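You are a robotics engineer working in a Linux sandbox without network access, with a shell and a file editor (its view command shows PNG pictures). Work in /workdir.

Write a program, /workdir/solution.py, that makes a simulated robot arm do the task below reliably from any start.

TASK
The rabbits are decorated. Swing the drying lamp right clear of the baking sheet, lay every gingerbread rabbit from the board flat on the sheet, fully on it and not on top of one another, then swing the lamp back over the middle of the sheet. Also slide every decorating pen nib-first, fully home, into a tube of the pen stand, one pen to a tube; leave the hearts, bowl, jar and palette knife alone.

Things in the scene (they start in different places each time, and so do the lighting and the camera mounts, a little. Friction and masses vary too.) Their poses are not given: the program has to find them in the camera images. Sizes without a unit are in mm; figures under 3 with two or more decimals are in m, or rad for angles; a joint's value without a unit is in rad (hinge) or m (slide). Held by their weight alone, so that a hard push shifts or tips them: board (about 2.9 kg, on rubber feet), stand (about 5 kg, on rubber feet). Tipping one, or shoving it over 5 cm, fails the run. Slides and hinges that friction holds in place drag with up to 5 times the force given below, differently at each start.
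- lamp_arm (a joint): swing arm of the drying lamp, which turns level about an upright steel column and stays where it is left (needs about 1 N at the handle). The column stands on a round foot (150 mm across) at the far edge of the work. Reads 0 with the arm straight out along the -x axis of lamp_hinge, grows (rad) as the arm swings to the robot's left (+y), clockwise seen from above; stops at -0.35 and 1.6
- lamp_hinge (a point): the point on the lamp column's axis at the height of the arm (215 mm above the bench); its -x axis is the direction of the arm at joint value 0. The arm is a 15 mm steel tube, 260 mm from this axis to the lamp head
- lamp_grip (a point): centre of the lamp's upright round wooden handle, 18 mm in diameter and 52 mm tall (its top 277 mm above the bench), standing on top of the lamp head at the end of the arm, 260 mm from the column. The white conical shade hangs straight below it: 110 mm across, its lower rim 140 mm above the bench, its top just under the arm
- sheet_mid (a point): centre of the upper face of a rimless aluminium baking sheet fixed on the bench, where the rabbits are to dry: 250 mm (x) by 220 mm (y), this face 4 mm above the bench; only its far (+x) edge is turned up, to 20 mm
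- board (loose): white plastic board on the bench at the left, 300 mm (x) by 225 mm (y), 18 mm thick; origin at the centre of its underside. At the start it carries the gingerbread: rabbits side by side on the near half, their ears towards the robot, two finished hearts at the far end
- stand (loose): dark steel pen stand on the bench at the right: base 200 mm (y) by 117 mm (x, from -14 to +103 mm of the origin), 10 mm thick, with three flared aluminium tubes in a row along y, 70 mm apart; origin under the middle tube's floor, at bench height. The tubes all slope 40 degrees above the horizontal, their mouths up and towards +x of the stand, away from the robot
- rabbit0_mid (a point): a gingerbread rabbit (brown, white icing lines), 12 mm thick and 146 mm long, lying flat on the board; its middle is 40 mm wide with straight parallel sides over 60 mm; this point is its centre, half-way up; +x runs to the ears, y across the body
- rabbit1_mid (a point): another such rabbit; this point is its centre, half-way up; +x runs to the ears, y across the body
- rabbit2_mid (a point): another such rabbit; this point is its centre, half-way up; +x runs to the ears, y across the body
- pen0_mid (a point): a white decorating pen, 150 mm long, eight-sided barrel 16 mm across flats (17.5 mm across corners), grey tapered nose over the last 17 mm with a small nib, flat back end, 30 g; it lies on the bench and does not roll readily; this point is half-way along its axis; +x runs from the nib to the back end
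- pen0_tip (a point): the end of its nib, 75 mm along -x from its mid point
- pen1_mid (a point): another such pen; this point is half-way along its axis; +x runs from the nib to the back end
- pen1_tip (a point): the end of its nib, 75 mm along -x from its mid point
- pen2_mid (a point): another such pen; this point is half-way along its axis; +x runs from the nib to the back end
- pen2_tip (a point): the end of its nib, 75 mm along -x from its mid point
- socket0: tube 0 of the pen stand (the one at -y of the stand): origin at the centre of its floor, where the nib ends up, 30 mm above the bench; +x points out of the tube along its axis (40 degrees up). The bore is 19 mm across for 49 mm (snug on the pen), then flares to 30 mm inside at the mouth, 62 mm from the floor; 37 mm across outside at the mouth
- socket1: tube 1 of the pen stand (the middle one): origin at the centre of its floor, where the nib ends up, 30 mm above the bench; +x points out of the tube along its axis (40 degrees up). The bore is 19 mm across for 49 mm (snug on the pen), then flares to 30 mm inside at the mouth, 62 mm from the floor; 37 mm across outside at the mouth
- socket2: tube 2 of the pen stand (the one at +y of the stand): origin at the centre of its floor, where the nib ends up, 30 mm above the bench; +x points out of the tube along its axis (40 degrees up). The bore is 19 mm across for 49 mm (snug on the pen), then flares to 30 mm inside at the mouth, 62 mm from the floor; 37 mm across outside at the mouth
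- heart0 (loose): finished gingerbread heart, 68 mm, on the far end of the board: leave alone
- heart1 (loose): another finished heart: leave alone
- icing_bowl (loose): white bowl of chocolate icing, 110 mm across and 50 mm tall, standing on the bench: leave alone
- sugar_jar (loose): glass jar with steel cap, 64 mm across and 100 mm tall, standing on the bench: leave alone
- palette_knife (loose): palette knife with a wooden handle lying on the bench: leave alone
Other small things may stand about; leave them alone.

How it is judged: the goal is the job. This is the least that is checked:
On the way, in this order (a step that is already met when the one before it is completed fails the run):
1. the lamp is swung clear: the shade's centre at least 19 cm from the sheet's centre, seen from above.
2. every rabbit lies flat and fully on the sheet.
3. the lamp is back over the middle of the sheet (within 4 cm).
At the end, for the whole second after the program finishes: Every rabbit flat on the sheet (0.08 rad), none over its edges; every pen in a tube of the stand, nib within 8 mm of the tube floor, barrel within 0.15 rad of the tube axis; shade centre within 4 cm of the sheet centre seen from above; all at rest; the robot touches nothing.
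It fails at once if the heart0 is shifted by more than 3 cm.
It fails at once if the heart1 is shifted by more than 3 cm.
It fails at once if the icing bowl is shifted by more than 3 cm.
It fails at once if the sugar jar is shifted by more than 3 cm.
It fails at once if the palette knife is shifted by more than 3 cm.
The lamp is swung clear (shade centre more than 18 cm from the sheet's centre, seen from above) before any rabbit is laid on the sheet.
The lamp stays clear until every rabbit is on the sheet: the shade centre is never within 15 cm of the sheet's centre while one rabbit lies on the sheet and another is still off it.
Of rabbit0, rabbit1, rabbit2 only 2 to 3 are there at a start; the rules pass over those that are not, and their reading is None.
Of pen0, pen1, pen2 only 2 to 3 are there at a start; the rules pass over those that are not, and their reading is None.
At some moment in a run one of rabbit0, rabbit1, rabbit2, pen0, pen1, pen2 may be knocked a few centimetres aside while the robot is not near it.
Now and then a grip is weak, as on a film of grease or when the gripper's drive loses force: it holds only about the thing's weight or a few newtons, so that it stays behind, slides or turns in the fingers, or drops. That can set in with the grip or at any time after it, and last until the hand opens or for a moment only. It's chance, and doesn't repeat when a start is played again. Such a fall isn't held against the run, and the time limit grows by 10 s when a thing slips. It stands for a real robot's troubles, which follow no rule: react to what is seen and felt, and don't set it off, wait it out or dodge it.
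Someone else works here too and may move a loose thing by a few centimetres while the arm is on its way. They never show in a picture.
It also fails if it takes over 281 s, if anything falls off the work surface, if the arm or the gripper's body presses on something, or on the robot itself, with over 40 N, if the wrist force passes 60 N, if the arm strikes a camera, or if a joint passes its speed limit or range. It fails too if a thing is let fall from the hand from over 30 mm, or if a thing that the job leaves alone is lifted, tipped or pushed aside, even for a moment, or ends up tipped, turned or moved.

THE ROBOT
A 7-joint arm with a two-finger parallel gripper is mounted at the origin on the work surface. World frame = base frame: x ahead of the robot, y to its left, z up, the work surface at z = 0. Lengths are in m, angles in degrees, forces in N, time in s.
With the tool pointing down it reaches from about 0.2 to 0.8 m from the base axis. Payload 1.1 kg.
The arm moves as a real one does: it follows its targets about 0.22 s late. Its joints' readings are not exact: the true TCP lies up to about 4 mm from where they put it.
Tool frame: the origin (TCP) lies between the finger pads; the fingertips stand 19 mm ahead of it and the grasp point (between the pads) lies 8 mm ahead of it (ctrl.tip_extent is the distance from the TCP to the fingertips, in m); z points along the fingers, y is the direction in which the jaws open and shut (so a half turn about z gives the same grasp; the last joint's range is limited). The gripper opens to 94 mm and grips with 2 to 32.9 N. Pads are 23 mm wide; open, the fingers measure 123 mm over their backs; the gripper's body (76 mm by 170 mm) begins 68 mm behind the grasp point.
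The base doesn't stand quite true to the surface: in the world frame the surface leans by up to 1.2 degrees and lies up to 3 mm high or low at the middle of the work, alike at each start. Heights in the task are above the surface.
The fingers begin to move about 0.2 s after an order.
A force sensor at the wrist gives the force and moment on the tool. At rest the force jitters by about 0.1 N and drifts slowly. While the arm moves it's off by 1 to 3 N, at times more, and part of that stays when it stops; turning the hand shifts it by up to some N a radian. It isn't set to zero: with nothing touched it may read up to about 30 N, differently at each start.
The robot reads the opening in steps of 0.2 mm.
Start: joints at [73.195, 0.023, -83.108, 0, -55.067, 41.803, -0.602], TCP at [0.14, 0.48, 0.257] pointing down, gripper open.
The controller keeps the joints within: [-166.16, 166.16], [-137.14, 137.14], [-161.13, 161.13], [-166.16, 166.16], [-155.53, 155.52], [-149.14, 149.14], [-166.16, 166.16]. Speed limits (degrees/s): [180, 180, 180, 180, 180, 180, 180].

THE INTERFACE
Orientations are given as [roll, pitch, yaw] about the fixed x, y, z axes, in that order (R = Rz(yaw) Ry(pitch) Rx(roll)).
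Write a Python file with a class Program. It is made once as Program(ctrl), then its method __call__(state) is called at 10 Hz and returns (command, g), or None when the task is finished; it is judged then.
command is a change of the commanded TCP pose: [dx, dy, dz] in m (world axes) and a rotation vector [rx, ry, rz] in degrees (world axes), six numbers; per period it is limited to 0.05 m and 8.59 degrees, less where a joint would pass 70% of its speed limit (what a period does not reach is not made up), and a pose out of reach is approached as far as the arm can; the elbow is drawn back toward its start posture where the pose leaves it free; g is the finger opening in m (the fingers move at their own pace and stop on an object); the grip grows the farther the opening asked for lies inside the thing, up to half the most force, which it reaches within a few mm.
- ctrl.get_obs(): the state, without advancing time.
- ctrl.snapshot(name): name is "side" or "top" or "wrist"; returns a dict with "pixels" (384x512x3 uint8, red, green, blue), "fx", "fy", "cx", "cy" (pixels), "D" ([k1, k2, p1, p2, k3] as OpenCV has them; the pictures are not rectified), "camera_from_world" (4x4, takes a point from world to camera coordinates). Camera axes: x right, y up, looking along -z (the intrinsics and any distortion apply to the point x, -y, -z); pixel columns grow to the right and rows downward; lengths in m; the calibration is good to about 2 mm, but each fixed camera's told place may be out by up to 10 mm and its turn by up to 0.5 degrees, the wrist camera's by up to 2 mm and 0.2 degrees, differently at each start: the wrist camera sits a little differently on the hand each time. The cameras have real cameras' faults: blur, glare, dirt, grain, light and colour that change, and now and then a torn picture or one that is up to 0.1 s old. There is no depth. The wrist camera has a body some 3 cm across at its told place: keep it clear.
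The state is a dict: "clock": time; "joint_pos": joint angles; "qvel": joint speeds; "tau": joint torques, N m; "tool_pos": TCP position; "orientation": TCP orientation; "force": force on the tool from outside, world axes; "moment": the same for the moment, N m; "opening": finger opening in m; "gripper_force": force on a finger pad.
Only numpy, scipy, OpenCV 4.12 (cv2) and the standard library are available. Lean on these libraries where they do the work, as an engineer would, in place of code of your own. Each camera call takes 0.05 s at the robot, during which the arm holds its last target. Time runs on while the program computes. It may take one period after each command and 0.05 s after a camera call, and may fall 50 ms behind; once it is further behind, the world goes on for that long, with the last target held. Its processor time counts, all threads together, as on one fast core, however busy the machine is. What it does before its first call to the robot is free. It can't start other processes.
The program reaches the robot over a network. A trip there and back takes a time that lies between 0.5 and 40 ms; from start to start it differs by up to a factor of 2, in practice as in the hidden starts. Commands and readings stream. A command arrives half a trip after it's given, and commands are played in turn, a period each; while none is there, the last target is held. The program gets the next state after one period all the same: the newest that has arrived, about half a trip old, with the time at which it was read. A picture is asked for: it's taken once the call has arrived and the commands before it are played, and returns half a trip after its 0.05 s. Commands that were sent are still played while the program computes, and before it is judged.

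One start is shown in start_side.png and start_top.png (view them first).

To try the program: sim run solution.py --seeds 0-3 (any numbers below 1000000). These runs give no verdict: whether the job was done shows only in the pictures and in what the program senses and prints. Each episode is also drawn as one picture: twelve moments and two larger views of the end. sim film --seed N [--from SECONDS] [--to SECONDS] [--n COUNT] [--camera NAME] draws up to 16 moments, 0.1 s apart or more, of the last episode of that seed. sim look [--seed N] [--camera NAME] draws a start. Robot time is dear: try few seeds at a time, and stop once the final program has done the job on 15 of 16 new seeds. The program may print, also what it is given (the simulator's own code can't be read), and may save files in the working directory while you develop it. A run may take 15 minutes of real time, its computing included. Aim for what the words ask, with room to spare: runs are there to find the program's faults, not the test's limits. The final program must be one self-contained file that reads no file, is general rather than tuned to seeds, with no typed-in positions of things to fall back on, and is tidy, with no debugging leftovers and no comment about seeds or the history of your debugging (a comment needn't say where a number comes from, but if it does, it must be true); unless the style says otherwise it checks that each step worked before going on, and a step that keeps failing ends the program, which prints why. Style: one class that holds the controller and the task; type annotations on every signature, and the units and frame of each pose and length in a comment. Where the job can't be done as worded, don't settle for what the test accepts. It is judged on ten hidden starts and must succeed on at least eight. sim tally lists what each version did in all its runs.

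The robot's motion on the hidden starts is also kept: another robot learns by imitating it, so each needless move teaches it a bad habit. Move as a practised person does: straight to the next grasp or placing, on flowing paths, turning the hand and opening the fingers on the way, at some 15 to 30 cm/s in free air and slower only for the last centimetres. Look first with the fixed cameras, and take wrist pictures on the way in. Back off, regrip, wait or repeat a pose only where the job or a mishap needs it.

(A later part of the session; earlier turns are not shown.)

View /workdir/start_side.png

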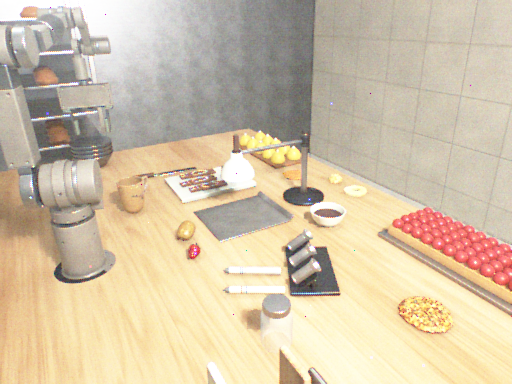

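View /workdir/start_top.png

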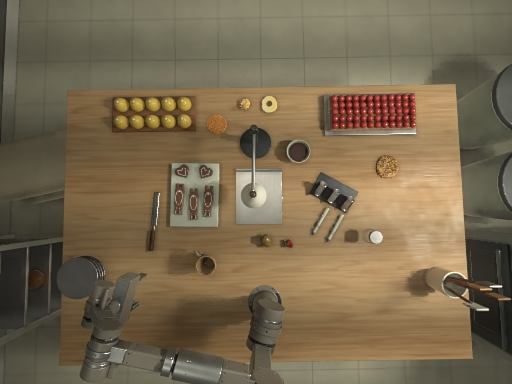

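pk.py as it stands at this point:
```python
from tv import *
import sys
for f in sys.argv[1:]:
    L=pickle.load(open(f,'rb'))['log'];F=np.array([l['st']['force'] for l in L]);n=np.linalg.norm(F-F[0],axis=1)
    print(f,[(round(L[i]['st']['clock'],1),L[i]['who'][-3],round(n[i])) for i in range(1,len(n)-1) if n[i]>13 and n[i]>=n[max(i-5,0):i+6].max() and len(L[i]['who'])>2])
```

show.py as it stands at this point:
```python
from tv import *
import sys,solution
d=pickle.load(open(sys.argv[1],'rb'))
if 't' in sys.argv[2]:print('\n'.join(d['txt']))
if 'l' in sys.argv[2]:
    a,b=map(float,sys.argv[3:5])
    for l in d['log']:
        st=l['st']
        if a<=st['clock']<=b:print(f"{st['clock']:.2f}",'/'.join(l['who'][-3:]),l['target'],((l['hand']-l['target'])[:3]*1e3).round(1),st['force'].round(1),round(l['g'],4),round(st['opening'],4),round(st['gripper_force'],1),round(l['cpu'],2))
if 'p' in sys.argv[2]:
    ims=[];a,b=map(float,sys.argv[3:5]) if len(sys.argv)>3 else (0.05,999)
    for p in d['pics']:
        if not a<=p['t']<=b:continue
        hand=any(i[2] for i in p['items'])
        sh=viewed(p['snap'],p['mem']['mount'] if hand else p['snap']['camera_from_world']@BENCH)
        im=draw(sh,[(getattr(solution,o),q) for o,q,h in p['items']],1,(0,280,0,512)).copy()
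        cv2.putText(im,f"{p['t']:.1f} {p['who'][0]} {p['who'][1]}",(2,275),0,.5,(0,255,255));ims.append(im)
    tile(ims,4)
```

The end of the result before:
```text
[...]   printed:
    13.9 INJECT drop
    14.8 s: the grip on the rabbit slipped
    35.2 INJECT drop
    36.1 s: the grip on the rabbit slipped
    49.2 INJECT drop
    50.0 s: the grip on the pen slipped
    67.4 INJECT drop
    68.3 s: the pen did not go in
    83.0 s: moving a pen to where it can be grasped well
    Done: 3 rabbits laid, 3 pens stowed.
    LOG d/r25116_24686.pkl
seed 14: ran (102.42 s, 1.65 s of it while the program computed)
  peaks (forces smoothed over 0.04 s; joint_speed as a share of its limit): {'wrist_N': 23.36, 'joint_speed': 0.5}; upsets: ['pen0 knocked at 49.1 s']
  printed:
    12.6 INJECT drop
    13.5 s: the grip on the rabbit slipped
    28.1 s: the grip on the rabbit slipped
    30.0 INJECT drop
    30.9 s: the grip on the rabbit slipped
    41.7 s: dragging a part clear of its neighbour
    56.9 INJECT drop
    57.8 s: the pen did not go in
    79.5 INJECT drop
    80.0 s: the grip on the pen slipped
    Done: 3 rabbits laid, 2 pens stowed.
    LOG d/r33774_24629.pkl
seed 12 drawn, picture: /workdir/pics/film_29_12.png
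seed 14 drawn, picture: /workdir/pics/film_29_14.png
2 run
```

```bash
cd /workdir && python3 pk.py d/r25116_24686.pkl d/r33774_24629.pkl d/r15199_24366.pkl| sed 's/np.float64//g'; python3 show.py d/r25116_24686.pkl l 35.4 36.8 | cut -c1-150; python3 show.py d/r25116_24686.pkl t | sed 's/np.float64//g;s/array//g' | sed -n '/^68/,$p'; python3 show.py d/r25116_24686.pkl p 68 105; cp d/a.png d/b.png;  python3 show.py d/r33774_24629.pkl t | sed 's/np.float64//g;s/array//g'| cut -c1-200; python3 show.py d/r33774_24629.pkl p 14 98
```

View /workdir/d/b.png

View /workdir/d/a.png

```text
d/r25116_24686.pkl [(7.2, 'swing_lamp', 16), (36.1, 'search_rabbits', 35), (90.3, 'sight_pens', 27), (104.8, 'swing_lamp', 15)]
d/r33774_24629.pkl [(6.9, 'swing_lamp', 18), (45.3, 'lay_rabbit', 23), (97.8, 'swing_lamp', 16)]
d/r15199_24366.pkl [(58.4, 'lay_rabbit', 17), (59.4, 'sight_rabbits', 19), (68.4, 'swing_lamp', 18), (70.1, 'swing_lamp', 18)]
35.41 lower/lower/move [0.4623 0.1198 0.0492 0.0001 0.    ] [35.  67.6 13.7] [ 2.5  7.2 -1.6] 0.028 0.0398 16.4 0.0
35.51 lower/lower/move [0.4614 0.1178 0.0354 0.0006 0.    ] [24.5 45.1 26.8] [ 2.3  6.7 -1. ] 0.028 0.0422 0.0 0.0
35.61 lower/lower/move [0.4614 0.1178 0.0277 0.0006 0.    ] [15.1 24.9 32.1] [ 3.2  6.6 -1.1] 0.028 0.0428 0.0 0.0
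35.71 lower/lower/move [0.4614 0.1178 0.0246 0.0006 0.    ] [ 8.5 11.3 28.4] [ 1.5  6.6 -0.4] 0.028 0.0428 0.0 0.0
35.81 lower/lower/move [0.4614 0.1178 0.0216 0.0006 0.    ] [ 2.8  3.8 21.5] [ 2.3  6.5 -1.7] 0.028 0.0346 0.0 0.0
35.91 lower/lower/move [0.4614 0.1178 0.0193 0.0006 0.    ] [ 2.3  1.2 17.6] [ 2.2  7.3 -1.7] 0.028 0.0287 0.0 0.0
36.01 carry/lower/lower [0.4614 0.1178 0.0324 0.0006 0.    ] [ 2.   0.7 -1. ] [ 1.9  7.6 -1.6] 0.028 0.0281 0.0 0.0
36.11 search_rabbits/look/move [0.4614 0.1178 0.0364 0.0006 0.    ] [ 1.7  0.7 -7.8] [-4.   5.  33.2] 0.028 0.0279 17.2 0.0
36.21 search_rabbits/look/move [0.4614 0.1178 0.0455 0.0006 0.    ] [  1.7   0.7 -17. ] [-3.8  5.5 32.8] 0.028 0.0279 17.1 0.0
36.31 search_rabbits/look/move [0.4614 0.1178 0.0617 0.0006 0.    ] [  1.6   0.7 -32.8] [3.4 7.8 0.1] 0.028 0.0279 0.7 0.0
36.41 search_rabbits/look/move [0.4614 0.1178 0.0845 0.0006 0.    ] [ -1.6  -0.2 -53.8] [ 2.5  7.6 -1.8] 0.028 0.0279 0.0 0.0
36.51 search_rabbits/look/move [0.4614 0.1178 0.1122 0.0006 0.    ] [ -4.2  -1.1 -73.3] [ 1.6  7.6 -2.7] 0.028 0.0279 0.0 0.0
36.61 search_rabbits/look/move [0.4614 0.1178 0.1402 0.0006 0.    ] [ -2.2  -1.  -84.4] [ 3.4  7.5 -2.1] 0.028 0.0279 0.0 0.0
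36.71 search_rabbits/look/move [0.4613 0.118  0.1682 0.0006 0.0003] [ -0.2  -0.7 -89.9] [ 3.8  7.9 -1.4] 0.028 0.0279 0.0 0.0
68.3 held [-0.0121 -0.0001 -0.0075  0.      0.    ] None
68.3 insert False offset [ 0.0644  0.0004 -0.0008] peakF 3.7
70.7 stand True [ 0.4417 -0.2862  0.0007 -0.5443  0.    ] 0.92
70.7 occ 0.0 inf
70.7 occ -0.07 inf
70.7 pens [(([ 0.3058, -0.3064,  0.0087, -0.3841,  0.    ]), 1.0), (([ 0.5643, -0.3564,  0.0152, -0.5315, -0.0798]), 0.92)]
72.6 stand False [ 0.4417 -0.2862  0.0007 -0.5443  0.    ] 0.0
72.6 pens [(([ 0.5655, -0.3567,  0.0152, -0.5323, -0.0798]), 0.94)]
72.6 plan [ 0.5827 -0.3668  0.0152 -0.5323  0.    ] 0.032 0.0026
72.6 plan [ 0.3178 -0.3113  0.0152 -0.3841  0.    ] 0.032 0.0482
75.9 lower 0.0
76.9 held [-0.0131 -0.     -0.0075  0.      0.    ] [-0.0141  0.0001 -0.0075  0.      0.    ]
78.2 held [-0.0131 -0.     -0.0075  0.      0.    ] [-0.0101 -0.0001 -0.0075  0.      0.    ]
80.8 insert True offset [ 0.0033 -0.0003  0.0005] peakF 7.2
81.1 seated 0.0032
83.0 stand False [ 0.4417 -0.2862  0.0007 -0.5443  0.    ] 0.0
83.0 pens [(([ 0.5655, -0.3566,  0.0152, -0.5318, -0.0798]), 0.96)]
83.0 plan [ 0.5827 -0.3667  0.0152 -0.5318  0.    ] 0.032 0.0025
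83.0 plan [ 0.6    -0.3769  0.0152 -0.5318  0.    ] 0.032 0.0226
85.7 lower 0.0
90.0 lower 0.006846861585652401
91.8 stand True [ 0.4415 -0.2869  0.0007 -0.5424  0.    ] 0.87
91.8 pens [(([ 0.3174, -0.2509,  0.0087, -0.5441,  0.    ]), 0.97)]
91.8 plan [ 0.3285 -0.2576  0.0152 -0.5441  0.    ] 0.032 0.0603
93.7 lower 0.0
94.7 held [-0.0131 -0.     -0.0075  0.      0.    ] [-0.0131  0.0001 -0.0075  0.      0.    ]
96.1 held [-0.0131 -0.     -0.0075  0.      0.    ] [-0.0121 -0.0001 -0.0075  0.      0.    ]
98.8 insert True offset [0.0014 0.0002 0.0012] peakF 6.7
99.1 seated 0.0034
102.7 lower 0.0
102.7 rabbits [(([ 0.4729, -0.0127,  0.0108,  3.1397,  0.    ]), 0.93), (([0.474 , 0.1188, 0.0108, 3.1581, 0.    ]), 0.91), (([0.4748, 0.0533, 0.0108, 3.1469, 0.    ]), 0.9)] board [ 0.5199  0.3124 -0.0005 -0.0488  0.    ]
102.7 occ 0.07 0.001
102.7 occ -0.07 0.001
102.7 occ 0.0 0.0
102.7 lamp [ 0.746   0.0359  0.     -1.501   0.    ] sheet [0.4763 0.052  0.0008 0.0005 0.    ] goal -0.05936642001026046
107.0 side 0.998
0.0 rabbits [(([0.4798, 0.4089, 0.024 , 3.1406, 0.    ]), 0.93), (([0.4776, 0.2662, 0.024 , 3.071 , 0.    ]), 0.91), (([0.4716, 0.3414, 0.024 , 3.2455, 0.    ]), 0.9)] board [0.4982 0.3377 0.     0.01
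0.0 pens [(([ 0.4099, -0.1942,  0.008 , -0.5357,  0.    ]), 0.83), (([ 0.3302, -0.3311,  0.008 , -0.3176,  0.    ]), 0.82)]
3.5 lamp [ 0.7709  0.0235 -0.0011 -0.0555  0.    ] sheet [ 0.5116  0.0246 -0.0008  0.0258  0.    ] goal -1.254011623207394
4.8 lower 0.0
10.1 rabbits [(([0.4736, 0.3327, 0.0233, 3.2058, 0.    ]), 1.0), (([0.4769, 0.2562, 0.0233, 3.05  , 0.    ]), 0.99), (([0.4803, 0.3994, 0.0233, 3.1263, 0.    ]), 0.95)] board [ 0.4948  0.3277 -0.0007 
10.1 plan [ 0.4769  0.2562  0.0318 -0.0916  0.    ] 0.056 0.0209
10.1 plan [0.4737 0.3315 0.0318 0.0642 0.    ] 0.0537 0.0114
10.1 plan [ 0.4803  0.4007  0.0318 -0.0153  0.    ] 0.0534 0.0108
11.6 lower 0.0
13.5 lower None
15.7 rabbits [(([0.4742, 0.333 , 0.0233, 3.2076, 0.    ]), 0.99), (([0.4808, 0.3993, 0.0233, 3.1303, 0.    ]), 0.97), (([0.4885, 0.1808, 0.0053, 3.2186, 0.    ]), 0.82)] board [ 0.4989  0.3278 -0.0007
17.7 rabbits [(([0.4739, 0.3336, 0.0233, 3.1998, 0.    ]), 0.96), (([0.4884, 0.1801, 0.0053, 3.2286, 0.    ]), 0.94)] board [ 0.4989  0.3279 -0.0007  0.0065  0.    ]
17.7 plan [0.4738 0.1755 0.0138 0.087  0.    ] 0.0495 0.001
17.7 plan [0.474  0.3322 0.0318 0.0582 0.    ] 0.0533 0.0106
17.7 plan [ 0.4808  0.4008  0.0318 -0.0113  0.    ] 0.053 0.01
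20.4 lower 0.0
23.4 lower 0.0
23.6 rabbits [(([ 0.5121, -0.043 ,  0.0092,  3.1793,  0.    ]), 0.96)] board [ 0.4989  0.3279 -0.0007  0.0065  0.    ]
25.3 rabbits [(([0.4884, 0.18  , 0.0053, 3.2288, 0.    ]), 0.92)] board [ 0.4989  0.328  -0.0007  0.0094  0.    ]
25.3 plan [0.4738 0.1755 0.0138 0.0872 0.    ] 0.0495 0.001
25.3 plan [ 0.4808  0.3993  0.0318 -0.0113  0.    ] 0.056 0.0655
27.4 lower 0.0
28.1 lower None
28.5 lower 0.0
30.9 lower None
32.8 rabbits [(([0.4891, 0.3152, 0.0233, 3.1312, 0.    ]), 0.96), (([ 0.5115, -0.0431,  0.0092,  3.1783,  0.    ]), 0.96), (([0.4885, 0.1808, 0.0053, 3.2227, 0.    ]), 0.83)] board [ 0.4989  0.3277 -0
34.7 rabbits [(([0.4888, 0.3154, 0.0233, 3.12  , 0.    ]), 0.96), (([0.4884, 0.18  , 0.0053, 3.2262, 0.    ]), 0.93)] board [ 0.4989  0.3279 -0.0007  0.006   0.    ]
34.7 plan [0.4737 0.1755 0.0138 0.0846 0.    ] 0.0495 0.0011
34.7 plan [ 0.4888  0.3154  0.0318 -0.0216  0.    ] 0.056 0.0409
37.3 lower 0.0
40.0 lower 0.0
40.2 rabbits [(([0.5103, 0.0232, 0.0092, 3.1762, 0.    ]), 0.97)] board [ 0.4989  0.3279 -0.0007  0.006   0.    ]
41.7 rabbits [(([0.4885, 0.1801, 0.0053, 3.2322, 0.    ]), 0.9), (([0.5098, 0.0223, 0.0092, 3.2096, 0.    ]), 0.73)] board [ 0.4989  0.328  -0.0007  0.0115  0.    ]
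41.7 plan [0.4738 0.1755 0.0138 0.0907 0.    ] 0.0495 0.001
44.6 lower 0.0075833980265811035
46.5 rabbits [(([0.493 , 0.1697, 0.0052, 3.2287, 0.    ]), 0.92), (([0.5098, 0.0222, 0.0092, 3.2032, 0.    ]), 0.74)] board [ 0.4989  0.3279 -0.0007  0.0073  0.    ]
46.5 plan [0.4932 0.1683 0.0137 0.0871 0.    ] 0.0532 0.0105
48.2 lower 0.00408081257933047
50.2 lower 0.0
50.4 rabbits [(([0.5085, 0.0899, 0.0092, 3.1631, 0.    ]), 0.98)] board [ 0.4989  0.3279 -0.0007  0.0073  0.    ]
52.7 stand True [ 0.4638 -0.3107 -0.0007 -0.5116  0.    ] 0.9
52.7 pens [(([ 0.2985, -0.3006,  0.0073, -0.3395,  0.    ]), 0.99), (([ 0.4081, -0.2002,  0.0073, -0.5507,  0.    ]), 0.97)]
52.7 plan [ 0.4192 -0.207   0.0138 -0.5507  0.    ] 0.032 0.0459
52.7 plan [ 0.3107 -0.305   0.0138 -0.3395  0.    ] 0.032 0.0729
54.5 lower 0.0
55.5 held [-0.0131 -0.     -0.0075  0.      0.    ] [-0.0121 -0.0008 -0.0075  0.      0.    ]
56.9 held [-0.0131 -0.     -0.0075  0.      0.    ] [-0.0111 -0.0011 -0.0075  0.      0.    ]
57.8 held [-0.0111 -0.0011 -0.0075  0.      0.    ] None
57.8 insert False offset [ 0.0588 -0.0012 -0.0002] peakF 3.9
60.4 stand True [ 0.4643 -0.3097 -0.0008 -0.5095  0.    ] 0.99
60.4 occ 0.07 inf
60.4 occ 0.0 inf
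60.4 occ -0.07 inf
60.4 pens [(([ 0.6684, -0.3422,  0.0072, -0.5224,  0.    ]), 0.92)]
62.0 stand False [ 0.4643 -0.3097 -0.0008 -0.5095  0.    ] 0.97
62.0 pens [(([ 0.2986, -0.2997,  0.0072, -0.3389,  0.    ]), 0.91)]
64.7 stand False [ 0.4643 -0.3097 -0.0008 -0.5095  0.    ] 0.0
64.7 pens [(([ 0.6682, -0.3419,  0.0072, -0.5224,  0.    ]), 0.96)]
64.7 plan [ 0.6795 -0.3484  0.0137 -0.5224  0.    ] 0.032 0.0775
64.7 plan [ 0.3109 -0.304   0.0137 -0.3389  0.    ] 0.032 0.0735
67.2 lower 0.0
68.2 held [-0.0131 -0.     -0.0075  0.      0.    ] [-0.0121 -0.0007 -0.0075  0.      0.    ]
70.8 held [-0.0131 -0.     -0.0075  0.      0.    ] [-0.0111 -0.001  -0.0075  0.      0.    ]
73.4 insert True offset [ 0.0029 -0.0002  0.0004] peakF 8.6
73.7 seated 0.0023
75.8 stand False [ 0.4643 -0.3097 -0.0008 -0.5095  0.    ] 0.96
75.8 pens [(([ 0.2995, -0.3   ,  0.0072, -0.3384,  0.    ]), 0.96)]
75.8 plan [ 0.3117 -0.3043  0.0137 -0.3384  0.    ] 0.032 0.0728
77.5 lower 0.0
78.5 held [-0.0132 -0.     -0.0075  0.      0.    ] [-0.0132 -0.0006 -0.0075  0.      0.    ]
80.0 held [-0.0132 -0.     -0.0075  0.      0.    ] None
80.4 lower None
82.3 stand True [ 0.4643 -0.3098 -0.0008 -0.5096  0.    ] 0.94
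82.3 occ 0.0 inf
82.3 occ -0.07 inf
82.3 pens [(([ 0.4683, -0.4837,  0.0072, -0.2737,  0.    ]), 0.92)]
84.2 stand False [ 0.4643 -0.3098 -0.0008 -0.5096  0.    ] 0.9
84.2 pens [(([ 0.4699, -0.4836,  0.0072, -0.2749,  0.    ]), 0.98)]
84.2 plan [ 0.4892 -0.489   0.0137 -0.2749  0.    ] 0.032 0.0089
86.8 lower 0.0
87.8 held [-0.0202 -0.     -0.0075  0.      0.    ] [-0.0202 -0.0005 -0.0075  0.      0.    ]
90.2 held [-0.0202 -0.     -0.0075  0.      0.    ] [-0.0182 -0.0008 -0.0075  0.      0.    ]
92.8 insert True offset [ 0.004  -0.0001  0.0005] peakF 8.1
93.1 seated 0.005
96.9 lower 0.0
96.9 rabbits [(([0.5056, 0.0908, 0.0092, 3.1635, 0.    ]), 0.91), (([ 0.5106, -0.0415,  0.0092,  3.168 ,  0.    ]), 0.91), (([0.507 , 0.0244, 0.0092, 3.1884, 0.    ]), 0.87)] board [ 0.4989  0.3279 -0
96.9 occ 0.07 0.003
96.9 occ -0.07 0.003
96.9 lamp [ 0.7709  0.0235 -0.0011 -1.254   0.    ] sheet [ 0.5106  0.0239 -0.0008  0.0255  0.    ] goal -0.0012697677709723504
100.8 side 0.996
```

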